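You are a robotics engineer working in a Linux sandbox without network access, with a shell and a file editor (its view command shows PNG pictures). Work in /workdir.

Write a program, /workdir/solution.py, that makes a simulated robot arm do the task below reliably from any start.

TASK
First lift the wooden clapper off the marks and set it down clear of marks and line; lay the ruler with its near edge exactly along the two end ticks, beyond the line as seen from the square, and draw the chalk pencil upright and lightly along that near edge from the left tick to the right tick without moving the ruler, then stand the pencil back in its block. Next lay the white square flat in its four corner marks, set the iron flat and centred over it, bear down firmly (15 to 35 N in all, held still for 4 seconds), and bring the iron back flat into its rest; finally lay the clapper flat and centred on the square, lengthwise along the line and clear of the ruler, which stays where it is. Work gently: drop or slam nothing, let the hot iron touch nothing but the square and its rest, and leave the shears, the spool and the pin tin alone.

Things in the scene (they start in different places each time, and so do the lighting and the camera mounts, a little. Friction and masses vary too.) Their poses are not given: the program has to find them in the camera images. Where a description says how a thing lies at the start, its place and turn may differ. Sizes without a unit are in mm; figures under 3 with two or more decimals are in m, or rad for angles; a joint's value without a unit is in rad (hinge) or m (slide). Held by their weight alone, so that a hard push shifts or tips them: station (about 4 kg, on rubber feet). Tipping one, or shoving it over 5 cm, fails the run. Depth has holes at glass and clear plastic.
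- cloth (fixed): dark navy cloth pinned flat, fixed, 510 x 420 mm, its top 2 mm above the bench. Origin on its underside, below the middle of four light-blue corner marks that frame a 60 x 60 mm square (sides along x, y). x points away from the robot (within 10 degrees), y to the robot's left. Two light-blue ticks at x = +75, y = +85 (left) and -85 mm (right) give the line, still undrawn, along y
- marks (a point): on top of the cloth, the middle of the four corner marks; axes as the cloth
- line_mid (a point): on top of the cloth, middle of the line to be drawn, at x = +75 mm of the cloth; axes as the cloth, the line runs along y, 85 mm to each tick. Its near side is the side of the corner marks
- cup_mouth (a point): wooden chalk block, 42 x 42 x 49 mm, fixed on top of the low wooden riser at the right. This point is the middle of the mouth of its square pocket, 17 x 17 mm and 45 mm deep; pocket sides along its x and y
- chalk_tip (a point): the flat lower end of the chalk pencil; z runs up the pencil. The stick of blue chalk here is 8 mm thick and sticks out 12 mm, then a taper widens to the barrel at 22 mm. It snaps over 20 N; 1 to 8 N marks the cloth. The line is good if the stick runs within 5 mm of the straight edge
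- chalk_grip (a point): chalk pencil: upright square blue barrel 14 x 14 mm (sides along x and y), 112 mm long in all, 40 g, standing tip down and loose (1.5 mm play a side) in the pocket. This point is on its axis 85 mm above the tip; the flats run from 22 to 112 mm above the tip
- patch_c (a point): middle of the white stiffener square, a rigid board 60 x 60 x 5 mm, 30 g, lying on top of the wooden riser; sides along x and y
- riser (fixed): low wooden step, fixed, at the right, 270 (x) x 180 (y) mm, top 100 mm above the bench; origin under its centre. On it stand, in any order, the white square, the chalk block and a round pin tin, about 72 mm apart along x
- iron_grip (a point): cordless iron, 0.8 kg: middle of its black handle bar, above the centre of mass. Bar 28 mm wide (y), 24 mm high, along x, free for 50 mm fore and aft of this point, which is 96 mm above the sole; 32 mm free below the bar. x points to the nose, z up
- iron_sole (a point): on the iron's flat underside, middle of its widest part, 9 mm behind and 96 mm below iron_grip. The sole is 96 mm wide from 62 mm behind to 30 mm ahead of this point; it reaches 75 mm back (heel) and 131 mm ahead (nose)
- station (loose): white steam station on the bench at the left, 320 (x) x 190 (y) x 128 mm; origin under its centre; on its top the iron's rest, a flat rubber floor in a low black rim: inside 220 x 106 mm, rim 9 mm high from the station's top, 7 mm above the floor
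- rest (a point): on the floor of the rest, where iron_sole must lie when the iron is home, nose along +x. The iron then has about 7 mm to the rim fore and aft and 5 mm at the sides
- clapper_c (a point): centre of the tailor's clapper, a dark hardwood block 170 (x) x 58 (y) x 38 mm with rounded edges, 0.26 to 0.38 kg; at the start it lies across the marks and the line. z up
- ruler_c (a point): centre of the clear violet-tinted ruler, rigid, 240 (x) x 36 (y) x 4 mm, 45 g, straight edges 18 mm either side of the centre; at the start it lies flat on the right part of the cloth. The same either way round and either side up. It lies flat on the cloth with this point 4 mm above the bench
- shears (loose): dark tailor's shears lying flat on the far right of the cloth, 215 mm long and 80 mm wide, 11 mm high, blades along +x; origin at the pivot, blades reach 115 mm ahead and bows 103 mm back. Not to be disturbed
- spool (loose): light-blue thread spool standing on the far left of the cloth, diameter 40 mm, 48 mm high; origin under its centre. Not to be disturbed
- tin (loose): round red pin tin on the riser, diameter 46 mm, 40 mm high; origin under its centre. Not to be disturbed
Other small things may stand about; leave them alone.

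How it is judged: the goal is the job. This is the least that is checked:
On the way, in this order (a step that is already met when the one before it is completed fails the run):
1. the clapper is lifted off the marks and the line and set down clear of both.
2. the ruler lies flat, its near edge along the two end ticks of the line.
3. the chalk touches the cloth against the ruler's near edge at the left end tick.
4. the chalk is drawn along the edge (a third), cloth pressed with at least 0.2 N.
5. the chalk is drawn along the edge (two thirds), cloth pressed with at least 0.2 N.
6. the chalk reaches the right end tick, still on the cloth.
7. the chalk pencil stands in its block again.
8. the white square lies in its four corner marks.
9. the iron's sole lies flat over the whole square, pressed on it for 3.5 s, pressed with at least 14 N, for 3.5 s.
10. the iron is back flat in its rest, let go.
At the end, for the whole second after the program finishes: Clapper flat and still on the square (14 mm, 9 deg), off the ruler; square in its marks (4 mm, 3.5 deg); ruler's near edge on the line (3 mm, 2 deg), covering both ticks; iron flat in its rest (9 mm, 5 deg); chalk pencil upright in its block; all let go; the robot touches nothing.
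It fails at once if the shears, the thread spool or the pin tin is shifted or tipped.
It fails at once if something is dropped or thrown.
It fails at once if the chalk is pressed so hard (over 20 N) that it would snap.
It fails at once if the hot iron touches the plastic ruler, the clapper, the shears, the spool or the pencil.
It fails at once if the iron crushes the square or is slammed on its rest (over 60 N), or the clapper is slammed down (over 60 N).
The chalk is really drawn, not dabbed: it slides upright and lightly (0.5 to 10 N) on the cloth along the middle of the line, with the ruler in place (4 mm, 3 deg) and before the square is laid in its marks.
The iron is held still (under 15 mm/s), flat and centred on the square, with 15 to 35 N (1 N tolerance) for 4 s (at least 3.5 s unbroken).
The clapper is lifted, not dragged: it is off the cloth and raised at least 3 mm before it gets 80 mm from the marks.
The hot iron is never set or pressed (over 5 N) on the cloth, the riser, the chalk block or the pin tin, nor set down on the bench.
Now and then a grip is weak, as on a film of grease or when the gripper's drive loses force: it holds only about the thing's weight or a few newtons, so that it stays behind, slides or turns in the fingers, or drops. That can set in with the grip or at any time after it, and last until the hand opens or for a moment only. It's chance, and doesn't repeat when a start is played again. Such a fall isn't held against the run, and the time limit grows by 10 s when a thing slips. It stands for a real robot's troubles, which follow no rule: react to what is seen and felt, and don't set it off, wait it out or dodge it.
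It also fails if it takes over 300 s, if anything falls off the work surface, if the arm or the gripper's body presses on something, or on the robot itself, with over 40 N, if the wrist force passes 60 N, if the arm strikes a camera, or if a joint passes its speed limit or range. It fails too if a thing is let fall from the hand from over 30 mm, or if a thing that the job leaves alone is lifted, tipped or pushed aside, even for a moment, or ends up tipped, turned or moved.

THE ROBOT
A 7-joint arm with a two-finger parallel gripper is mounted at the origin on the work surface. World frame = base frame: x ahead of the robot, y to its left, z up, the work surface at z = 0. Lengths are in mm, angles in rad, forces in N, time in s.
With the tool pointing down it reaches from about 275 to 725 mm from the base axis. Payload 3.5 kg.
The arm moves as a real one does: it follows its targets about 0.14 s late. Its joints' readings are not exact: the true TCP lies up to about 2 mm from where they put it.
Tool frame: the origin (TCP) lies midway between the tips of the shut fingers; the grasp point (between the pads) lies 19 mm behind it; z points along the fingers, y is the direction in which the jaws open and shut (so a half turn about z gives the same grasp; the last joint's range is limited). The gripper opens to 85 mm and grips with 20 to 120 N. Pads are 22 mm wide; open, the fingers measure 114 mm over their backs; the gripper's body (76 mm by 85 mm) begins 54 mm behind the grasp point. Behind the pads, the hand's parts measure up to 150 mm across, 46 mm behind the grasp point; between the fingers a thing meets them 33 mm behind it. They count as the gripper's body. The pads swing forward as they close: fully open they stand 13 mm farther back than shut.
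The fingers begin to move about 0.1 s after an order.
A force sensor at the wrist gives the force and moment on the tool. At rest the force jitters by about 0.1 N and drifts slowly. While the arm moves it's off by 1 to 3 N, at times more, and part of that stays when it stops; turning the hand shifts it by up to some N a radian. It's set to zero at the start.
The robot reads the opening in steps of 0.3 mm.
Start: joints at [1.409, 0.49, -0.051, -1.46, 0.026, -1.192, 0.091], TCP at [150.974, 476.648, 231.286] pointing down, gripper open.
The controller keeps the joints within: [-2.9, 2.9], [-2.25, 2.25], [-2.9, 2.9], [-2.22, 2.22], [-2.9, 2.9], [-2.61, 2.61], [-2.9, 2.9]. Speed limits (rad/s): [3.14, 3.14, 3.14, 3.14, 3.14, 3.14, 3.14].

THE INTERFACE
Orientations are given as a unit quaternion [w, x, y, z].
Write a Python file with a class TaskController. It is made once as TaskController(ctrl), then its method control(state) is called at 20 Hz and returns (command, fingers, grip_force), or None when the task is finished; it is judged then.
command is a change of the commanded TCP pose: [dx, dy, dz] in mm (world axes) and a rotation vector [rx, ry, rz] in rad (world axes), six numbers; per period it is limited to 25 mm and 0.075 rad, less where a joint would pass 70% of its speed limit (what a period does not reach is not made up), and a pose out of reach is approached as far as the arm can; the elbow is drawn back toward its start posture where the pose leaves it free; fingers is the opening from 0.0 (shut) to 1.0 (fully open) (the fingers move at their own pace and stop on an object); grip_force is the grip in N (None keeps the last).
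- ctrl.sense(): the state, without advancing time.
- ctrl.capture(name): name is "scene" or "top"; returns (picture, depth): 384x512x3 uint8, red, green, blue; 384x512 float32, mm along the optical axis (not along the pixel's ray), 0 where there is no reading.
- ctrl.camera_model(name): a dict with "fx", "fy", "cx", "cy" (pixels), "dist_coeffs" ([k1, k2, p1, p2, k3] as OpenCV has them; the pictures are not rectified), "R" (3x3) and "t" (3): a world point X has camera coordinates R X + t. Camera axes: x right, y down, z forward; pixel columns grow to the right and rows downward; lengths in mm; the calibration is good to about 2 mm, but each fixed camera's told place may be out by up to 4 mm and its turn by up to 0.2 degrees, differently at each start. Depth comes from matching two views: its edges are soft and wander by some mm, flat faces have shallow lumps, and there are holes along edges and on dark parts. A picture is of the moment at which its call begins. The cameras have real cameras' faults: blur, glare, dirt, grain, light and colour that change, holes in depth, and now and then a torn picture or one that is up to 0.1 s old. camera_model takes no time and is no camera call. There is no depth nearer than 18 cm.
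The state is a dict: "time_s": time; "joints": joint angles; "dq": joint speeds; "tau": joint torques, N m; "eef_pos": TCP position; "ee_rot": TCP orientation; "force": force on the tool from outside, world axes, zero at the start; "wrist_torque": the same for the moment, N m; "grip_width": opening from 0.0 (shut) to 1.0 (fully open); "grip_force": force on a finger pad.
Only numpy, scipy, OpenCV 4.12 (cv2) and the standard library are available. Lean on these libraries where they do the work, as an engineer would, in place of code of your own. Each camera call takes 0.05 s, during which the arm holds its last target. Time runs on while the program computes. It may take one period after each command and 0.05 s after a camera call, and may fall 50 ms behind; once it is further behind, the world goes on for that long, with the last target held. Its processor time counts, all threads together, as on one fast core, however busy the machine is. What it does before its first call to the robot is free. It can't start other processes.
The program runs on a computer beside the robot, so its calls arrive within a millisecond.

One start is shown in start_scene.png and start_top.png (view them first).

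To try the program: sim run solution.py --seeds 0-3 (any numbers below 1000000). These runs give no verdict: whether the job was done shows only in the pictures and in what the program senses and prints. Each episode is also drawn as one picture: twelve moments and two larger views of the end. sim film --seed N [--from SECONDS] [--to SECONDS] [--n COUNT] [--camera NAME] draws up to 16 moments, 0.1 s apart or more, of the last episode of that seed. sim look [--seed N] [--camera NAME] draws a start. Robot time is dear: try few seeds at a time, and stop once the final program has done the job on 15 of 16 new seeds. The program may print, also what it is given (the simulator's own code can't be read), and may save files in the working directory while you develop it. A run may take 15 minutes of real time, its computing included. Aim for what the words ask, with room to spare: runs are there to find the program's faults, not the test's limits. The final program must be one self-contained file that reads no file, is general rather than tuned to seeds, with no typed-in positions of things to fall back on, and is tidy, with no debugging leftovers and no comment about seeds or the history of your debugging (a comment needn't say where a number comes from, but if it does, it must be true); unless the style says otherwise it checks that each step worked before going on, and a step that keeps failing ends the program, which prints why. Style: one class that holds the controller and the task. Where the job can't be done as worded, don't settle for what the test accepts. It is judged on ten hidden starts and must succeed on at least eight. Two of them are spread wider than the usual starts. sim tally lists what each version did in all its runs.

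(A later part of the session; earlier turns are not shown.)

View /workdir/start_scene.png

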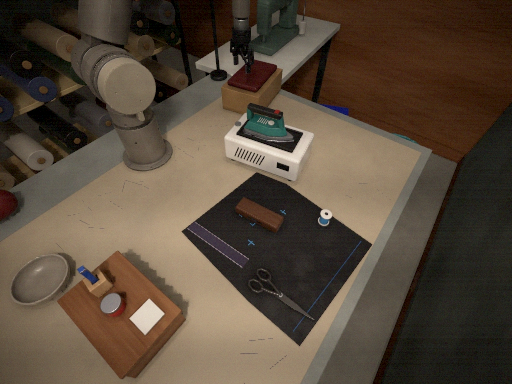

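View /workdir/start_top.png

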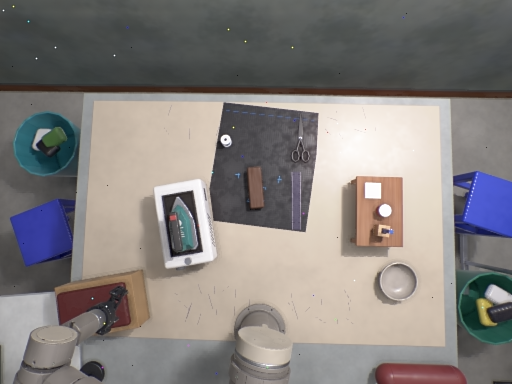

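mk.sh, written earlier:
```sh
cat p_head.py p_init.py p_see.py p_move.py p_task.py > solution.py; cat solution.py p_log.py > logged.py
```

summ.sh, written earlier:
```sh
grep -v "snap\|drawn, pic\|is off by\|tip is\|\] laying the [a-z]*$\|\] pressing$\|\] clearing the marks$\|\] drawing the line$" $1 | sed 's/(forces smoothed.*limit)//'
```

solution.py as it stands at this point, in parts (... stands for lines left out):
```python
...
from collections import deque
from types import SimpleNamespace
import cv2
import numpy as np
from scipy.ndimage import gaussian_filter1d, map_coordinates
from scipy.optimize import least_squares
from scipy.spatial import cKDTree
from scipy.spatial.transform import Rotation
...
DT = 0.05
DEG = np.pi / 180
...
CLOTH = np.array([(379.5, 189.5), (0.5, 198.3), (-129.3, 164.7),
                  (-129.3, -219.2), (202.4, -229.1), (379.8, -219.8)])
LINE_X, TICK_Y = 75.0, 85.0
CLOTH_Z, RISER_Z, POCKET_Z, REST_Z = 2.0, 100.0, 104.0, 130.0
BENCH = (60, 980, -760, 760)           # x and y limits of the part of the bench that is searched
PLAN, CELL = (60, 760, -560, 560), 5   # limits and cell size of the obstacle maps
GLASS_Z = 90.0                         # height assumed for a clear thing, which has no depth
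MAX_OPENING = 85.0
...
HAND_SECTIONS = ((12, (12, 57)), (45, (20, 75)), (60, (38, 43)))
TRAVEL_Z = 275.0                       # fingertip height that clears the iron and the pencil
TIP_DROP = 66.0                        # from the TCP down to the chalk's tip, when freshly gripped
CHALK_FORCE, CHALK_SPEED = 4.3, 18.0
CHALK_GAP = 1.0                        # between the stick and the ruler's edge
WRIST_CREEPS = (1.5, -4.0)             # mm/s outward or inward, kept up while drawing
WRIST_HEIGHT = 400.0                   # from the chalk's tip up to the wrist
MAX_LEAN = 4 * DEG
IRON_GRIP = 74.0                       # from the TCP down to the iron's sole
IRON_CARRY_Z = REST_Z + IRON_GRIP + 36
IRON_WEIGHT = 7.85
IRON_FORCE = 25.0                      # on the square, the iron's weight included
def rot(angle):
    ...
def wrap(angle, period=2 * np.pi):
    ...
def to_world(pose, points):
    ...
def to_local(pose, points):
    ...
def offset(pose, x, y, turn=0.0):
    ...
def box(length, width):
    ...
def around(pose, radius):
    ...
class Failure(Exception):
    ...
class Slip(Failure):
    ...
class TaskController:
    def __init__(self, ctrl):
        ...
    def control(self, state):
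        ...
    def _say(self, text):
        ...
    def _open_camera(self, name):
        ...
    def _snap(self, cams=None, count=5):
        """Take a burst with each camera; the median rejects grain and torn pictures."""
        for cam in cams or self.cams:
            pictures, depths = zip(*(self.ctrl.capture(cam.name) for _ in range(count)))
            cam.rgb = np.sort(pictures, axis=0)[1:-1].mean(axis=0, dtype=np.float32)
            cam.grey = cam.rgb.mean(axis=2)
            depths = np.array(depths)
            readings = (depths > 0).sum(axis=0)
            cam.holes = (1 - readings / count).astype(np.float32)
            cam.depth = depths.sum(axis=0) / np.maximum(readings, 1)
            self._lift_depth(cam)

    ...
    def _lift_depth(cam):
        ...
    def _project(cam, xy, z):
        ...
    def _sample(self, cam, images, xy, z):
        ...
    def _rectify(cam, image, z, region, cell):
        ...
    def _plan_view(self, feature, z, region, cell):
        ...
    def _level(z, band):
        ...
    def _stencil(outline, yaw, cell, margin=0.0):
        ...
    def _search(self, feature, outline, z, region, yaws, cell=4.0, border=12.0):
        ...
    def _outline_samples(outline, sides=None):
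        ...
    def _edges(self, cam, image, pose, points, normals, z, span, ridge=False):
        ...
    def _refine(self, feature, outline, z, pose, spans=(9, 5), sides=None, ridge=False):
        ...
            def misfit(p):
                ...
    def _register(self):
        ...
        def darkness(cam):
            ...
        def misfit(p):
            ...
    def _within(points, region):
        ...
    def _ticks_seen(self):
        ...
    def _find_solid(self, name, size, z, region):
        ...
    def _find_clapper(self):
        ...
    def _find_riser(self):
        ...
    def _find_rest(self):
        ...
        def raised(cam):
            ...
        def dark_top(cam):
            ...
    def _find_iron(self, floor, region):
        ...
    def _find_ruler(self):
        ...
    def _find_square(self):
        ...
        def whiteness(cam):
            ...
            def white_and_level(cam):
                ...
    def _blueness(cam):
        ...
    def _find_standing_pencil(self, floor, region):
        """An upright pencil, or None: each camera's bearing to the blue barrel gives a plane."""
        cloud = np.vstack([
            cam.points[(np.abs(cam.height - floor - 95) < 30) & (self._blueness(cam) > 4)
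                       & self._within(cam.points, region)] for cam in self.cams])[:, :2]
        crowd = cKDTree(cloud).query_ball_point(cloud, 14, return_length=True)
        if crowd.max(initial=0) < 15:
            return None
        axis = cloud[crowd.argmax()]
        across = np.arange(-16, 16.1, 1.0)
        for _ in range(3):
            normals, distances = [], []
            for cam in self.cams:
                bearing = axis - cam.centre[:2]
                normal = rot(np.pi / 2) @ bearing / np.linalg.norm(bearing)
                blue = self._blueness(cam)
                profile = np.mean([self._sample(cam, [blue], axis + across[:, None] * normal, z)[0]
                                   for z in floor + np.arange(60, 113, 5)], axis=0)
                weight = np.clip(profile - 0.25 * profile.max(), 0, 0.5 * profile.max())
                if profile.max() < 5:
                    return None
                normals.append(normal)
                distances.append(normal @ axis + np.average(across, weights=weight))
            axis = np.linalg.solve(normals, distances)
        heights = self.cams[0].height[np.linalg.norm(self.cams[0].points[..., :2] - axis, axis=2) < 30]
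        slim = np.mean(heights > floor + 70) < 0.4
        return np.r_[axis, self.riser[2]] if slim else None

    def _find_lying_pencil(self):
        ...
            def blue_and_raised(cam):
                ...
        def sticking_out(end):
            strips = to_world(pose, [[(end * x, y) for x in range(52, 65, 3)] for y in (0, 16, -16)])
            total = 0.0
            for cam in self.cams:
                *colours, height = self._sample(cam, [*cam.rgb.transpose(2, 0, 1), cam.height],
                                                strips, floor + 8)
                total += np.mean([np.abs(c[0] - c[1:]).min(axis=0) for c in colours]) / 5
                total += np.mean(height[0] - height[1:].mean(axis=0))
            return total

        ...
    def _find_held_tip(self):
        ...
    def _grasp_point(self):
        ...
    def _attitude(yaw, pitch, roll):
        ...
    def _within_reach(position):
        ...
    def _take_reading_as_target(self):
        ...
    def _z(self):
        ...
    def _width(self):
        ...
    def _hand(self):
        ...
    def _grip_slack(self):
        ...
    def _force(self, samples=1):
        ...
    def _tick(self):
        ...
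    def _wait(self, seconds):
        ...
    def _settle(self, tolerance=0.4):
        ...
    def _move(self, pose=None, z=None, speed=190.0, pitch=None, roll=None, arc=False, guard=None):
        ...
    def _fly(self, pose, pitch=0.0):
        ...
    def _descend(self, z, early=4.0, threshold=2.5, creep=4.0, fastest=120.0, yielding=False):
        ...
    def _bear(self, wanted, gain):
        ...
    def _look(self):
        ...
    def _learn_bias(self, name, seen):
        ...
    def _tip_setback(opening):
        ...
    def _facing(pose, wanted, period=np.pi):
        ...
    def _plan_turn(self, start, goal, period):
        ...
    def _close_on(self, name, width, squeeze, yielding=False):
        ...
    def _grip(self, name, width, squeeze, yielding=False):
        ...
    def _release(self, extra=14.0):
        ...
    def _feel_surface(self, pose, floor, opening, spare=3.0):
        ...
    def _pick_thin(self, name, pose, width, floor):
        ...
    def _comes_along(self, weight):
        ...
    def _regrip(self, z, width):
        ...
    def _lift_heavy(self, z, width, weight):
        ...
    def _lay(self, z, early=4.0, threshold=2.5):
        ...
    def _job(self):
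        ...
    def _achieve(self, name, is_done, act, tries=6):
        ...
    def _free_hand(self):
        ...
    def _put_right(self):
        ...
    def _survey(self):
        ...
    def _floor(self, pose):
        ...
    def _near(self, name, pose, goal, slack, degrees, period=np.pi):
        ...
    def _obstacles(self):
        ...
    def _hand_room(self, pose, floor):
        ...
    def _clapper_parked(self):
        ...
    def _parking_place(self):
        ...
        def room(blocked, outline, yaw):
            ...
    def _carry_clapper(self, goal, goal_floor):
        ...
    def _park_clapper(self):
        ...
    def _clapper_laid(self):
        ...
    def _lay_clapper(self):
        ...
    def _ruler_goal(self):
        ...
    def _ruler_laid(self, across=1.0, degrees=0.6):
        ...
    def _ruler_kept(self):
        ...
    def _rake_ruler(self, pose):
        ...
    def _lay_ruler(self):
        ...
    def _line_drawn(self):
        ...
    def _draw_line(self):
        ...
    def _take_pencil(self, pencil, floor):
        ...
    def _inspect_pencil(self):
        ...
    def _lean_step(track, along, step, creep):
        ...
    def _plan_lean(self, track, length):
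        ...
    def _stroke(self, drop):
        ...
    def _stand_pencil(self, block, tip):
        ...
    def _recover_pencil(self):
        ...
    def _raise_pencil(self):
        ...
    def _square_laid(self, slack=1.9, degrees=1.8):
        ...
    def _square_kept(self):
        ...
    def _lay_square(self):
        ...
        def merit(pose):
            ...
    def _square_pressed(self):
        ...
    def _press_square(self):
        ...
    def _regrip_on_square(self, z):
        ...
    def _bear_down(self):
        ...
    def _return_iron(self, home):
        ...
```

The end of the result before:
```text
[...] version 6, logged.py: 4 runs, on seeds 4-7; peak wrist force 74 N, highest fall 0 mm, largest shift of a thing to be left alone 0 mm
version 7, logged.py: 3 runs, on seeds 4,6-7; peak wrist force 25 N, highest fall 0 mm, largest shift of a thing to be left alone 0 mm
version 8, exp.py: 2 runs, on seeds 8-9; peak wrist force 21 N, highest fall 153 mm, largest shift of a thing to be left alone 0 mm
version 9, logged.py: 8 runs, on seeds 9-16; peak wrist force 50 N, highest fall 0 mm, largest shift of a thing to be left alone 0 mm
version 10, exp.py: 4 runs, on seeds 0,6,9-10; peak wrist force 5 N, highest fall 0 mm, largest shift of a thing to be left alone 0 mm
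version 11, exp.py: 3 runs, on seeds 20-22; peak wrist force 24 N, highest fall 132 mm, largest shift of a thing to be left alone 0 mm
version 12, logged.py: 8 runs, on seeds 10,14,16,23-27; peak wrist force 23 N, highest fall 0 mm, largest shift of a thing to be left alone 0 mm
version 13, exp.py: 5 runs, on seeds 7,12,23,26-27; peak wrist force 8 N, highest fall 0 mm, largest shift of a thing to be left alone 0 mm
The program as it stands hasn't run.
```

```bash
cd /workdir && sed -n 309,347p solution.py; sed -n 640,950p solution.py
```

```bash
cd /workdir && sed -n 950,1270p solution.py
```

```text

    # ------------------------------------------------------------------ finding things

    def _find_solid(self, name, size, z, region):
        """Pose and height of an oblong flat top near height z, from depth alone."""
        pose, score = self._search(self._level(z, 14), box(*size), z, region,
                                   np.arange(-90, 90, 6) * DEG)
        top = self.cams[0]
        near = np.all(np.abs(to_local(pose, top.points[..., :2])) < np.add(size, 24) / 2, axis=2)
        near &= np.abs(top.height - z) < 14
        if score < 0.48 or near.sum() < 50:
            raise Slip(f"the {name} was not found")
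        face = top.points[near & (top.height > np.median(top.height[near]) - 6)]
        axis = np.linalg.eigh(np.cov(face[:, :2].T))[1][:, 1]
        pose = np.r_[face[:, :2].mean(axis=0), wrap(np.arctan2(axis[1], axis[0]), np.pi)]
        return pose, np.median(face[:, 2])

    def _find_clapper(self):
        return self._find_solid("clapper", (168, 56), 41, BENCH)[0]

    def _find_riser(self):
        top, outline = self._level(RISER_Z, 14), box(270, 180)
        pose, score = self._search(top, outline, RISER_Z, (120, 900, -760, 0),
                                   np.arange(-40, 41, 4) * DEG)
        if score < 0.5:
            raise Slip("the riser was not found")
        return self._refine(top, outline, RISER_Z, pose)[0]

    def _find_rest(self):
        """The rest point: the station is found by depth, then the black rim on its white top."""
        def raised(cam):
            return cam.height > REST_Z - 15

        def dark_top(cam):
            return np.where(raised(cam), 255 - cam.grey, 0)

        station, score = self._search(raised, box(320, 190), REST_Z, (150, 900, 100, 760),
                                      np.arange(-40, 41, 4) * DEG, cell=5.0)
        outline = box(236, 122)
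        surprise = across @ (seen[:2] - hand[:2])
        if abs(surprise) < 7:
            gain = self.bias_cov @ across / (across @ self.bias_cov @ across + 0.1)
            self.bias = self.bias + gain * surprise
            self.bias_cov = self.bias_cov - np.outer(gain, across @ self.bias_cov) + 0.5 * np.eye(2)

    # ------------------------------------------------------------------ gripping

    @staticmethod
    def _tip_setback(opening):
        """How far the fingertips stand behind the TCP: they swing on links about 57 mm long."""
        return 57 * (np.cos(0.1) - np.cos(np.arcsin(opening / 114 - np.sin(0.1))))

    @staticmethod
    def _facing(pose, wanted, period=np.pi):
        """The same grasp, with its yaw as near to the wanted one as symmetry allows."""
        return np.r_[pose[:2], wanted + wrap(pose[2] - wanted, period)]

    def _plan_turn(self, start, goal, period):
        """Hand poses that take a thing from start to goal with the wrist near its middle."""
        turn = wrap(goal[2] - start[2], period)
        bearing = np.arctan2(start[1] + goal[1], start[0] + goal[0])
        start = self._facing(start, bearing - turn / 2)
        return start, np.r_[goal[:2], start[2] + turn]

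    def _close_on(self, name, width, squeeze, yielding=False):
        """Shut the fingers gently; a yielding hand follows a thing that cannot come to it."""
        self.squeeze, free = squeeze, self._force(4)
        across = rot(self.target[3])[:, 1]
        periods_left = 14 if yielding else 7
        while periods_left:
            step = 2.0 if self.opening > width + 8 else 1.0
            self.opening = self.opening - step if self.opening > width - 4 else 0
            periods_left -= self.opening == 0
            yield from self._tick()
            push = self._force() - free
            self.target[2] += np.clip(0.025 * (push[2] - 2), 0, 0.4)
            if yielding:
                self.target[:2] += across * np.clip(0.03 * across @ push[:2], -0.5, 0.5)
        if abs(self._width + 1 - width) > 3:
            raise Slip(f"the fingers shut to {self._width:.1f} mm on the {name}")
        self.held = SimpleNamespace(name=name, width=self._width, free=free[2],
                                    pad_force=self.state["grip_force"], shifted=False)

    def _grip(self, name, width, squeeze, yielding=False):
        """Take hold, and take hold afresh if the pads feel slack."""
        z = self.target[2]
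        for _ in range(3):
            yield from self._close_on(name, width, squeeze, yielding)
            if not self._grip_slack:
                return
            self._say(f"the grip on the {name} is slack")
            yield from self._release()
            yield from self._move(z=z)
        raise Slip(f"the grip on the {name} stays slack")

    def _release(self, extra=14.0):
        self.held = None
        wide = min(self._width + extra, MAX_OPENING)
        self.opening = self._width
        while self.opening < wide:
            self.opening = min(self.opening + 2.0, wide)
            yield from self._tick()
        yield from self._wait(0.25)

    def _feel_surface(self, pose, floor, opening, spare=3.0):
        """Bring the open fingertips down on a surface; returns the hand's height there."""
        self.opening = opening
        touching = floor - self._tip_setback(opening)
        yield from self._fly(pose)
        surface = yield from self._descend(touching, early=spare + 5, fastest=220)
        if surface is None or surface > touching + spare:
            raise Slip("the fingertips did not come down on the surface")
        return surface

    def _pick_thin(self, name, pose, width, floor):
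        """Pinch a thin flat thing just above the surface; returns the height above it."""
        surface = yield from self._feel_surface(pose, floor, width + 16, spare=5.5)
        grip_z = surface + self._tip_setback(width + 16) - self._tip_setback(width) + 0.7
        yield from self._move(z=grip_z)
        yield from self._settle(0.25)
        yield from self._grip(name, width, 45)
        return grip_z - floor

    def _comes_along(self, weight):
        """Raise the held thing a little and feel whether its weight hangs on the hand."""
        yield from self._move(z=self.target[2] + 8, speed=15)
        yield from self._wait(0.4)
        return self.held.free - self._force(4)[2] > 0.7 * weight and not self._grip_slack

    def _regrip(self, z, width):
        """Give a thing that is slipping back to its support and take it afresh."""
        name = self.held.name
        self._say(f"the {name} slips; taking hold again")
        if self.target[2] > z + 2:
            yield from self._descend(z, early=10)
        yield from self._release()
        yield from self._move(z=z)
        yield from self._settle()
        yield from self._grip(name, width, self.squeeze, yielding=True)

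    def _lift_heavy(self, z, width, weight):
        for _ in range(3):
            if (yield from self._comes_along(weight)):
                return
            yield from self._regrip(z, width)
        raise Slip(f"the {self.held.name} keeps staying behind")

    def _lay(self, z, early=4.0, threshold=2.5):
        """Set the held thing down where the hand should come to height z, and let go."""
        if (yield from self._descend(z, early, threshold)) is None:
            self._say(f"the {self.held.name} met no resistance at the surface")
        else:
            for _ in range(5):
                yield from self._bear(threshold, 0.015)
            self.laid[self.held.name] = np.r_[self.state["eef_pos"][:2] + self.bias, self.target[3]]
        self.target[2] = max(self.target[2], self._z)
        yield from self._release()

    # ------------------------------------------------------------------ the job

    def _job(self):
        try:
            yield from self._move(z=TRAVEL_Z)
            yield from self._wait(0.8)
            yield from self._achieve("surveying the bench", self._survey, self._look)
            yield from self._achieve("clearing the marks", self._clapper_parked, self._park_clapper)
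            yield from self._achieve("laying the ruler", self._ruler_laid, self._lay_ruler)
            yield from self._achieve("drawing the line", self._line_drawn, self._draw_line)
            yield from self._achieve("laying the square", self._square_laid, self._lay_square)
            yield from self._achieve("pressing", self._square_pressed, self._press_square)
            yield from self._achieve("laying the clapper", self._clapper_laid, self._lay_clapper)
            yield from self._achieve("straightening the ruler", self._ruler_kept, self._lay_ruler)
            self._say("done")
        except Failure as failure:
            self._say(f"giving up: {failure}")

    def _achieve(self, name, is_done, act, tries=6):
        """Act and look again until the pictures show that the step is done."""
        reason = "the result is not good enough"
        for attempt in range(tries + 1):
            try:
                if is_done():
                    return
                if attempt == tries:
                    break
                self._say(name)
                yield from act()
            except Slip as slip:
                reason = slip
                self._say(f"{name}: {slip}")
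                yield from self._free_hand()
            yield from self._look()
        raise Failure(f"{name} keeps failing: {reason}")

    def _free_hand(self):
        """After a mishap, leave the hand empty without letting anything fall."""
        try:
            yield from self._wait(0.3)
            if self.held and self.held.name == "iron":
                yield from self._return_iron(offset(self.rest, 9, 0))
            elif self.held and self.held.name == "pencil":
                tip = yield from self._inspect_pencil()
                yield from self._stand_pencil(offset(self.pocket, 0, 0, np.pi / 2), tip)
            elif self.held:
                yield from self._descend(-5, early=TRAVEL_Z)
        except Slip as slip:
            self._say(slip)
        yield from self._release(20)

    def _put_right(self):
        """Make good whatever the last step may have pushed out of place."""
        yield from self._achieve("straightening the ruler", self._ruler_kept, self._lay_ruler)
        yield from self._achieve("straightening the square", self._square_kept, self._lay_square)

    def _survey(self):
        self._snap()
        self._take_reading_as_target()
        self._register()
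        self.riser = self._find_riser()
        self.rest = self._find_rest()
        self.pocket = self._find_standing_pencil(POCKET_Z, around(self.riser, 150))
        if self.pocket is None:
            raise Slip("the pencil was not found in its block")
        self.iron_at_start, self.handle_height = self._find_iron(REST_Z, around(self.rest, 200))
        return True

    def _floor(self, pose):
        """Height of the surface under a place."""
        if np.all(np.abs(to_local(self.riser, pose[:2])) < (135, 90)):
            return RISER_Z
        place = tuple(to_local(self.cloth, pose[:2]))
        return CLOTH_Z * (cv2.pointPolygonTest(CLOTH.astype(np.float32), place, False) > 0)

    def _near(self, name, pose, goal, slack, degrees, period=np.pi):
        error, turn = to_local(goal, pose[:2]), wrap(pose[2] - goal[2], period) / DEG
        if np.linalg.norm(error) < 30:
            self._say(f"the {name} is off by {error[0]:.1f}, {error[1]:.1f} mm and {turn:.1f} deg")
        return np.all(np.abs(error) < slack) and abs(turn) < degrees

    def _obstacles(self):
        """Plan maps of how high things stand, the clapper apart, and of anything lying about."""
        top, region = self.cams[0], PLAN
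        grid = np.dstack(np.meshgrid(np.arange(*region[:2], CELL), np.arange(*region[2:], CELL)))
        heights = np.zeros(grid.shape[:2], np.float32)
        raised = (cv2.medianBlur(top.height, 3) > 7) & (top.height < TRAVEL_Z - 20)
        cloud = top.points[raised & self._within(top.points, region)]
        col, row = ((cloud[:, :2] - region[::2]) / CELL).astype(int).T
        np.maximum.at(heights, (row, col), cloud[:, 2])
        ruler = np.all(np.abs(to_local(self.ruler, grid)) < (132, 30), axis=2)
        glass = (self._rectify(top, top.holes, 20, region, CELL) > 0.5) & ~ruler
        heights[glass] = np.maximum(heights[glass], GLASS_Z)
        heights[np.all(np.abs(to_local(self.clapper, grid)) < (100, 44), axis=2)] = 0
        grey = cv2.GaussianBlur(self._rectify(top, top.grey, 0, region, CELL), (0, 0), 0.8)
        spots = np.abs(grey - cv2.medianBlur(grey.astype(np.uint8), 11)) > 0.12 * grey.max()
        return grid, heights, spots | ruler

    def _hand_room(self, pose, floor):
        """The least gap between the open hand, fingertips on the floor, and anything seen."""
        top = self.cams[0]
        nearby = self._within(top.points, around(pose, 130)) & (top.height < TRAVEL_Z - 20)
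        spread = np.abs(to_local(pose, top.points[nearby, :2]))
        above = top.height[nearby] - floor
        return min(np.linalg.norm(np.maximum(spread[above > height] - half, 0), axis=1)
                   .min(initial=40.0) for height, half in HAND_SECTIONS)

    # ------------------------------------------------------------------ clapper

    def _clapper_parked(self):
        self.clapper = self._find_clapper()
        corners = to_local(self.cloth, to_world(self.clapper, box(170, 58))).astype(np.float32)
        return all(cv2.pointPolygonTest(corners, place, True) < -128
                   for place in ((0.0, 0.0), (LINE_X, 0.0)))

    def _parking_place(self):
        """A free place for the clapper, away from the work and with room for the hand."""
        grid, heights, spots = self._obstacles()
        local = to_local(self.cloth, grid)
        work = np.linalg.norm(local, axis=2) < 128
        work |= (local[..., 0] > -70) & (np.abs(local[..., 1]) < 150)
        work |= np.all(np.abs(to_local(self.ruler, grid)) < (125, 60), axis=2)
        hem = np.zeros(work.shape, np.uint8)
        corners = (to_world(self.cloth, CLOTH) - PLAN[::2]) / CELL
        cv2.polylines(hem, [corners.round().astype(np.int32)], True, 1)

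        def room(blocked, outline, yaw):
            distance = cv2.distanceTransform((~blocked).astype(np.uint8), cv2.DIST_L2, 5) * CELL
            return cv2.erode(distance, (self._stencil(outline, yaw, CELL) == 0).astype(np.uint8))

        reach, body = np.linalg.norm(grid, axis=2), box(170, 58)
        # Near is better, and better not on the left, where the iron passes over.
        cost = 0.08 * np.linalg.norm(local, axis=2) + 0.05 * np.maximum(local[..., 1], 0)
        best_score, best = -np.inf, None
        for yaw in np.arange(-90, 90, 15) * DEG + self.cloth[2]:
            margin = np.minimum.reduce(
                [room((heights > 0) | spots, body, yaw), room(work, body, yaw) + 10]
                + [room(heights > height - 8, box(2 * x, 2 * y), yaw)
                   for height, (x, y) in HAND_SECTIONS])
            score = np.minimum(margin, 35) - cost - 6.0 * (room(hem > 0, body, yaw) < 5)
            score[(reach < 322) | (reach > 660) | (grid[..., 0] < 190) | (margin < 15)] = -np.inf
            if score.max() > best_score:
                best_score, best = score.max(), np.r_[grid.reshape(-1, 2)[score.argmax()], yaw]
        if best is None:
            raise Failure("there is no free place to set the clapper down")
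        return best

    def _carry_clapper(self, goal, goal_floor):
        grid, heights, _ = self._obstacles()
        start, goal = self._plan_turn(self.clapper, goal, np.pi)
        swept = np.any([np.all(np.abs(to_local(pose, grid)) < (100, 55), axis=2)
                        for pose in np.linspace(start, goal, 12)], axis=0)
        floor, grip_height = self._floor(start), 3.0
        if np.linalg.norm(start[:2] - self.cloth[:2]) < 45 and self.pressed:
            floor += 5
        self.opening = 82
        yield from self._fly(start)
        yield from self._move(z=floor + 45, guard=12)
        yield from self._move(z=floor + grip_height, speed=60, guard=8)
        yield from self._settle()
        yield from self._grip("clapper", 58, 70)
        yield from self._lift_heavy(floor + grip_height, 58, 2.5)
        yield from self._move(z=max(heights[swept].max(), 12) + 22, speed=60)
        yield from self._move(goal, speed=120)
        yield from self._lay(goal_floor + grip_height, early=28, threshold=4.0)

    def _park_clapper(self):
        self.ruler = self._find_ruler()
        place = self._parking_place()
        self.look_side = -1 if place[1] > 40 else 1
        yield from self._carry_clapper(place, self._floor(place))

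    def _clapper_laid(self):
        self.clapper = self._find_clapper()
        return self._near("clapper", self.clapper, offset(self.cloth, 0, 0, np.pi / 2), 8, 5)

    def _lay_clapper(self):
        if np.linalg.norm(self.clapper[:2] - self.cloth[:2]) > 130:
            yield from self._put_right()
        yield from self._carry_clapper(np.r_[self.square[:2], self.cloth[2] + np.pi / 2],
                                       CLOTH_Z + 5)

    # ------------------------------------------------------------------ ruler

    def _ruler_goal(self):
        return offset(self.cloth, LINE_X + 18, 0, np.pi / 2)

    def _ruler_laid(self, across=1.0, degrees=0.6):
        self.ruler = self._find_ruler()
        self._learn_bias("ruler", self.ruler)
        return self._near("ruler", self.ruler, self._ruler_goal(), (15, across), degrees)
```

```text

    def _ruler_kept(self):
        return self._ruler_laid(1.9, 1.1)

    def _rake_ruler(self, pose):
        """Draw the ruler away from the riser with one finger, to make room for the hand."""
        away = -np.sign(to_local(pose, self.riser[:2])[1])
        surface = yield from self._feel_surface(offset(pose, 0, 19 * away), CLOTH_Z, MAX_OPENING)
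        yield from self._move(z=surface + 1)
        yield from self._move(offset(pose, 0, 50 * away), speed=25)
        yield from self._move(offset(pose, 0, 44 * away), speed=25)

    def _lay_ruler(self):
        goal = self._ruler_goal()
        start = self._facing(self.ruler, goal[2] - np.pi / 3)
        beside = np.abs(to_local(self.riser, start[:2])) - (135, 90)
        if beside[0] < 45 and 0 < beside[1] < 74:
            yield from self._rake_ruler(start)
            return
        grip_height = yield from self._pick_thin("ruler", start, 36, self._floor(start))
        far = np.linalg.norm(start[:2] - goal[:2]) > 40
        yield from self._move(z=self.target[2] + (16 if far else 7), speed=60)
        if far:
            yield from self._move(np.r_[self.cloth[:2], start[2]], speed=120)
        yield from self._move(goal, speed=120)
        yield from self._lay(CLOTH_Z + grip_height, early=16)

    # ------------------------------------------------------------------ chalk

    def _line_drawn(self):
        self.pencil = self._find_standing_pencil(POCKET_Z, around(self.riser, 170))
        self.pencil_home = (self.pencil is not None
                            and self._near("pencil", self.pencil, self.pocket, 8, 1))
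        return self.drawn and self.pencil_home

    def _draw_line(self):
        if not self.pencil_home:
            yield from self._recover_pencil()
            return
        yield from self._achieve("straightening the ruler", self._ruler_kept, self._lay_ruler)
        block = yield from self._take_pencil(self.pencil, POCKET_Z)
        tip = yield from self._inspect_pencil()
        if abs(self.target[4]) < DEG and tip[1] < TIP_DROP + 20 and not self._grip_slack:
            self.drawn = yield from self._stroke(tip[1])
            tip = yield from self._inspect_pencil()
            self.drawn = self.drawn and abs(self.target[4]) < DEG
        if not self.drawn:
            self._say("the pencil moved in the fingers; it goes back to be taken afresh")
        yield from self._stand_pencil(block, tip)
        if self.drawn:
            yield from self._look()
            self.drawn = self._ruler_kept()

    def _take_pencil(self, pencil, floor):
        """Lift the upright pencil by its barrel; returns where the hand took it."""
        grip_z = floor + TIP_DROP
        self.opening = 40
        yield from self._fly(offset(pencil, 0, 0, np.pi / 2))
        yield from self._move(z=grip_z + 50)
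        yield from self._move(z=grip_z, speed=60, guard=6)
        yield from self._settle()
        yield from self._grip("pencil", 14, 60, yielding=True)
        taken = self._hand
        yield from self._move(z=grip_z + 4, speed=8)
        yield from self._move(z=TRAVEL_Z, speed=70)
        return taken

    def _inspect_pencil(self):
        """Show the pencil to the scene camera; if it has turned, pitch the hand to right it.

        Returns its tip, ahead of the TCP and below it.
        """
        to_camera = self.cams[1].centre[:2] - self.cloth[:2]
        shown = np.r_[self.cloth[:2], np.arctan2(to_camera[1], to_camera[0]) + np.pi / 2]
        pitch = self.target[4] if abs(self.target[4]) > DEG else 0.0
        for _ in range(3):
            yield from self._fly(shown, pitch)
            yield from self._settle(0.6)
            self._snap(self.cams[1:])
            tip = self._find_held_tip()
            self._say(f"the chalk's tip is {tip[0]:.1f} mm ahead and {tip[1]:.1f} mm down")
            tilt = np.arctan2(*(tip - self._grasp_point()))
            if abs(tilt) < 4 * DEG:
                break
            pitch += tilt
        return tip if pitch else np.array([0.0, max(tip[1], TIP_DROP - 2)])

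    @staticmethod
    def _lean_step(track, along, step, creep):
        """The change of lean that keeps the wrist's reach changing by at least `creep` mm/s."""
        before, after = (np.linalg.norm(to_world(track, (s, 0))) for s in (along - step, along))
        missing = creep * DT - (after - before)
        return missing / WRIST_HEIGHT if missing * creep > 0 else 0.0

    def _plan_lean(self, track, length):
        """The wrist's creep, outward or inward, that needs the least lean; and the first lean."""
        stride = CHALK_SPEED * DT
        sweeps = {creep: 35 * self._lean_step(track, 0, 0, creep)
                  + sum(self._lean_step(track, s, stride, creep)
                        for s in np.arange(0, length, stride)) for creep in WRIST_CREEPS}
        creep = min(sweeps, key=lambda creep: abs(sweeps[creep]))
        return creep, -sweeps[creep] / 2

    def _stroke(self, drop):
        """Draw along the ruler from tick to tick; returns whether the line was completed.

        Shoulder and elbow stick and jerk when they stand still or turn back, which upsets so light
        a force. The pencil's lean therefore changes by a few degrees along the line, just enough
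        to keep them turning one way.
        """
        ruler = self._facing(self.ruler, self.cloth[2] - np.pi / 2)
        ticks = to_local(ruler, to_world(self.cloth, [(LINE_X, TICK_Y), (LINE_X, -TICK_Y)]))[:, 0]
        start, length = offset(ruler, ticks[0] - 1, -18 - 4 - CHALK_GAP), np.ptp(ticks) + 2
        track = np.r_[start[:2] - self.bias, start[2]]
        creep, lean = self._plan_lean(track, length)
        along, across, pace, felt, forces = 0.0, -2.0, 0.0, 0.0, []
        yield from self._move(offset(start, 0, across + drop * lean, np.pi), CLOTH_Z + drop + 50,
                              speed=110, roll=lean, guard=6)
        contact = yield from self._descend(CLOTH_Z + drop, early=12, threshold=1.5, creep=3.0,
                                           fastest=40)
        for period in range(round(20 / DT) if contact is not None else 0):
            reached, aside = to_local(track, self.state["eef_pos"][:2])
            if self._grip_slack or self._z < contact - 2 or reached > length:
                break
            closing_in = period < 25
            if closing_in:
                across += 2.0 / 25
            else:                      # the chalk only travels while it bears on the cloth
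                across -= 0.02 * (aside - (contact - CLOTH_Z) * lean)
                pace = np.clip(min(pace + 0.07, felt - 1.5), 0, 1)
            step = pace * CHALK_SPEED * DT
            along = min(along + step, length + 2)
            lean = np.clip(lean + self._lean_step(track, along, step, creep), -MAX_LEAN, MAX_LEAN)
            self.target[:2] = to_world(track, (along, across + (contact - CLOTH_Z) * lean))
            self.target[5] = lean
            if closing_in and creep < 0:       # the joints turn back while the chalk is just clear
                self.target[2] = contact + (2.0 if period < 10 else 0.5)
                yield from self._tick()
            else:
                felt = yield from self._bear(CHALK_FORCE, 0.02)
            if along > 1:
                forces.append(felt)
        if forces:
            self._say(f"drew {min(along, length):.0f} mm with {min(forces):.1f} to "
                      f"{max(forces):.1f} N")
        yield from self._move(offset(self._hand, 0, 2), self.target[2] + 3)
        yield from self._move(z=self.target[2] + 10, speed=30)
        return along >= length

    def _stand_pencil(self, block, tip):
        """Feel the tip into the pocket and lower it to the bottom."""
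        ahead, drop = tip
        at_bottom = POCKET_Z + drop
        yield from self._fly(offset(block, -ahead, 0), self.target[4])
        for x, y in ((0, 0), (5, 0), (-5, 0), (0, 4), (0, -4), (10, 0), (-10, 0)):
            yield from self._move(offset(block, x - ahead, y))
            met = yield from self._descend(at_bottom, early=45 + 10, threshold=2.5, creep=4.0,
                                           fastest=60, yielding=True)
            if met is None or met < at_bottom + 20:
                break
            yield from self._move(z=max(met, at_bottom + 45) + 8, speed=20)
        else:
            raise Failure("the pencil does not go into its pocket")
        yield from self._release(24)
        yield from self._move(z=self.target[2] + 55, speed=80)

    def _recover_pencil(self):
        """Put a fallen pencil back in its block, whether it has landed on its tip or its side."""
        standing = self.pencil
        if standing is None:
            standing = self._find_standing_pencil(0, PLAN)
        if standing is None:
            yield from self._raise_pencil()
        else:
            yield from self._take_pencil(standing, self._floor(standing))
            tip = yield from self._inspect_pencil()
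            yield from self._stand_pencil(offset(self.pocket, 0, 0, np.pi / 2), tip)

    def _raise_pencil(self):
        """Lay a fallen pencil out on the cloth, take it aslant, and swing it upright."""
        pencil = self._find_lying_pencil()
        floor = self._floor(pencil)
        if self._hand_room(pencil, floor + 8) < 1 and floor == RISER_Z:
            raise Failure("the pencil has fallen where the hand cannot take it")
        laid_out = offset(self.cloth, -10, 0, np.pi / 2)
        start, goal = self._plan_turn(pencil, laid_out, 2 * np.pi)
        surface = yield from self._feel_surface(start, floor, 36, spare=8)
        yield from self._move(z=surface + 2)
        yield from self._grip("pencil", 14, 50)
        yield from self._move(z=floor + (135 if floor == RISER_Z else 60), speed=90)
        yield from self._move(goal, speed=150)
        yield from self._lay(CLOTH_Z + 1, early=10)

        yield from self._move(z=60)
        self.opening = 34
        yield from self._move(offset(laid_out, -5, 0, -np.pi), pitch=np.pi / 4)
        corner = yield from self._descend(CLOTH_Z + 7.5, early=8)
        if corner is None:
            raise Slip("the fingertips did not come down on the cloth")
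        yield from self._move(z=corner + 1.2)
        yield from self._settle()
        yield from self._grip("pencil", 14, 80)
        yield from self._move(z=110, speed=70)
        yield from self._move(z=TRAVEL_Z, pitch=-np.pi / 4)
        yield from self._stand_pencil(offset(self.pocket, 0, 0, -np.pi / 2), (2.0, 73.0))

    # ------------------------------------------------------------------ square

    def _square_laid(self, slack=1.9, degrees=1.8):
        self.square = self._find_square()
        self._learn_bias("square", self.square)
        return self._near("square", self.square, self.cloth, slack, degrees, np.pi / 2)

    def _square_kept(self):
        return self._square_laid(2.4, 2.3)

    def _lay_square(self):
        floor = self._floor(self.square)
        lengthwise = self._facing(self.square, self.riser[2], np.pi / 2)
        crosswise = self._facing(offset(lengthwise, 0, 0, np.pi / 2), self.riser[2])

        def merit(pose):
            fingers = np.abs(to_local(self.ruler, to_world(pose, [(0, 45), (0, -45)])))
            on_ruler = floor < RISER_Z and np.any(np.all(fingers < (132, 32), axis=1))
            return self._hand_room(pose, floor) - 15 * on_ruler

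        start = max(lengthwise, crosswise, key=merit)
        grip_height = yield from self._pick_thin("square", start, 60, floor)
        goal = self._facing(self.cloth, start[2], np.pi / 2)
        far = np.linalg.norm(start[:2] - goal[:2]) > 40
        yield from self._move(z=self.target[2] + (55 if far else 8), speed=90)
        if floor == RISER_Z:
            way_out = to_world(self.riser, (to_local(self.riser, start[:2])[0], 110))
            yield from self._move(np.r_[way_out, start[2]], speed=140)
        yield from self._move(goal, 55 if far else None, speed=140)
        yield from self._lay(CLOTH_Z + grip_height, early=10)

    # ------------------------------------------------------------------ iron

    def _square_pressed(self):
        try:
            self.iron, self.iron_height = self._find_iron(REST_Z, around(self.rest, 200))
        except Slip:
            self.iron, self.iron_height = self._find_iron(4.0, BENCH)
        self.iron_home = (
            self._near("iron", self.iron, offset(self.rest, 9, 0), (8, 7), 4, 2 * np.pi)
            and abs(self.iron_height - self.handle_height) < 2)
        return self.pressed and self.iron_home

    def _press_square(self):
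        """Press the square and bring the iron back; a stray iron is only brought back."""
        home, start = offset(self.rest, 9, 0), self._facing(self.iron, 0, 2 * np.pi)
        grip_z = REST_Z + IRON_GRIP + self.iron_height - self.handle_height
        if self.iron_home:
            yield from self._put_right()
            crept = to_local(self.iron_at_start, self.iron[:2])[0]
            start = offset(home, crept if abs(crept) > 2.5 else 0, 0)
        self.opening = 62
        yield from self._fly(start)
        yield from self._move(z=grip_z + 40, guard=10)
        yield from self._move(z=grip_z, speed=60, guard=8)
        yield from self._settle()
        yield from self._grip("iron", 28, 100, yielding=True)
        if self.iron_home:
            home[:2] += self._hand[:2] - start[:2]
        yield from self._lift_heavy(grip_z, 28, IRON_WEIGHT)
        if self.iron_home:
            on_square = CLOTH_Z + 5 + IRON_GRIP
            yield from self._move(z=IRON_CARRY_Z, speed=60)
            yield from self._move(offset(np.r_[self.square[:2], self.cloth[2] - np.pi / 2], 9, 0),
                                  speed=160)
            if (yield from self._descend(on_square, early=28, threshold=6)) is None:
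                raise Slip("the iron did not meet the square")
            for _ in range(3):
                if self._z < on_square + 4:
                    self.pressed = yield from self._bear_down()
                if self.pressed:
                    break
                yield from self._regrip_on_square(on_square)
            yield from self._move(z=self._z + 0.5)
            yield from self._lift_heavy(on_square, 28, IRON_WEIGHT)
        yield from self._return_iron(home)

    def _regrip_on_square(self, z):
        self.target[2] = min(self.target[2], self._z)
        self._say("the iron has moved in the fingers; taking hold again")
        yield from self._release()
        yield from self._move(z=z, speed=40)
        yield from self._settle()
        yield from self._grip("iron", 28, 100, yielding=True)
        self.unloaded[2] = self.held.free - IRON_WEIGHT

    def _bear_down(self):
        """Hold the pressing force; returns False if the handle slides in the fingers."""
        contact, steady = self._z, []
        for _ in range(round(12 / DT)):
            felt = yield from self._bear(IRON_FORCE, 0.011)
            if self._z < contact - 3:
                return False
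            steady = steady + [felt] if abs(felt - IRON_FORCE) < 6 else []
            if len(steady) * DT > 4.2:
                self._say(f"pressed for 4.2 s with {min(steady):.1f} to {max(steady):.1f} N")
                return True
        return False

    def _return_iron(self, home):
        yield from self._move(z=IRON_CARRY_Z, speed=110)
        yield from self._move(home, speed=160)
        yield from self._lay(REST_Z + IRON_GRIP, early=35, threshold=7)
```

```bash
cd /workdir && python3 - <<'E'
import re
def sub(f,a,b):
    s=open(f).read(); assert s.count(a)==1,(f,a); open(f,'w').write(s.replace(a,b))
import glob
def any_sub(a,b):
    for f in ['p_head.py','p_init.py','p_see.py','p_move.py','p_task.py']:
        if a in open(f).read(): return sub(f,a,b)
    raise SystemExit(a)
any_sub('''Take a burst with each camera; the median rejects grain and torn pictures.''','''Take a burst with each camera; a trimmed mean rejects grain and torn pictures.''')
any_sub('''        heights = self.cams[0].height[np.linalg.norm(self.cams[0].points[..., :2] - axis, axis=2) < 30]
''','''        top = self.cams[0]
        heights = top.height[np.linalg.norm(top.points[..., :2] - axis, axis=2) < 30]
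''')
any_sub('''            strips = to_world(pose, [[(end * x, y) for x in range(52, 65, 3)] for y in (0, 16, -16)])
''','''            strips = to_world(pose, [[(end * x, y) for x in range(52, 65, 3)]
                                     for y in (0, 16, -16)])
''')
any_sub('''How far the fingertips stand behind the TCP: they swing on links about 57 mm long.''','''How far the fingertips stand behind the TCP, modelled as swinging on 57 mm links.''')
E
sh mk.sh; awk 'length>100' solution.py; python3 -m pyflakes solution.py 2>&1 | head; time sim run solution.py --seeds 100-107 > /tmp/o; sh summ.sh /tmp/o
```

```text
seed 100: ran (201.6 s, 2.95 s of it while the program computed)
  peaks : {'wrist_N': 23.59, 'joint_speed': 0.53}
  printed:
    [ 77.1 s] drew 172 mm with 2.6 to 5.0 N
    [113.7 s] the grip on the square is slack
    [115.7 s] the grip on the square is slack
    [164.6 s] pressed for 4.2 s with 19.1 to 30.4 N
    [200.0 s] done
seed 101: ran (179.69 s, 2.84 s of it while the program computed)
  peaks : {'wrist_N': 23.27, 'joint_speed': 0.49}
  printed:
    [ 76.5 s] drew 172 mm with 3.7 to 5.0 N
    [141.8 s] pressed for 4.2 s with 19.1 to 29.9 N
    [178.1 s] done
seed 102: ran (194.69 s, 2.84 s of it while the program computed)
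  peaks : {'wrist_N': 17.73, 'joint_speed': 0.46}
  printed:
    [ 75.3 s] drew 172 mm with 0.6 to 8.4 N
    [155.1 s] pressed for 4.2 s with 19.6 to 23.9 N
    [193.1 s] done
seed 103: ran (253.38 s, 3.38 s of it while the program computed)
  peaks : {'wrist_N': 22.15, 'joint_speed': 0.44}
  printed:
    [107.0 s] drew 172 mm with 3.5 to 5.3 N
    [216.6 s] pressed for 4.2 s with 19.3 to 29.1 N
    [251.8 s] done
seed 104: ran (179.61 s, 2.91 s of it while the program computed)
  peaks : {'wrist_N': 22.62, 'joint_speed': 0.5}
  printed:
    [ 72.0 s] drew 172 mm with 2.6 to 5.1 N
    [138.3 s] pressed for 4.2 s with 19.1 to 29.5 N
    [178.0 s] done
seed 105: ran (184.07 s, 2.92 s of it while the program computed)
  peaks : {'wrist_N': 21.59, 'joint_speed': 0.45}
  printed:
    [ 74.0 s] drew 172 mm with 0.7 to 8.7 N
    [138.4 s] pressed for 4.2 s with 19.3 to 28.3 N
    [182.5 s] done
seed 106: ran (214.37 s, 3.07 s of it while the program computed)
  peaks : {'wrist_N': 23.35, 'joint_speed': 0.54}
  printed:
    [ 93.8 s] drew 172 mm with 3.1 to 5.2 N
    [176.3 s] pressed for 4.2 s with 19.1 to 30.1 N
    [212.8 s] done
seed 107: ran (208.77 s, 3.17 s of it while the program computed)
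  peaks : {'wrist_N': 23.54, 'joint_speed': 0.42}
  printed:
    [ 89.0 s] drew 172 mm with 0.4 to 8.2 N
    [169.2 s] pressed for 4.2 s with 19.5 to 30.5 N
    [192.7 s] the grip on the clapper is slack
    [207.2 s] done
8 run

real	7m22.262s
user	0m0.031s
sys	0m0.000s
```

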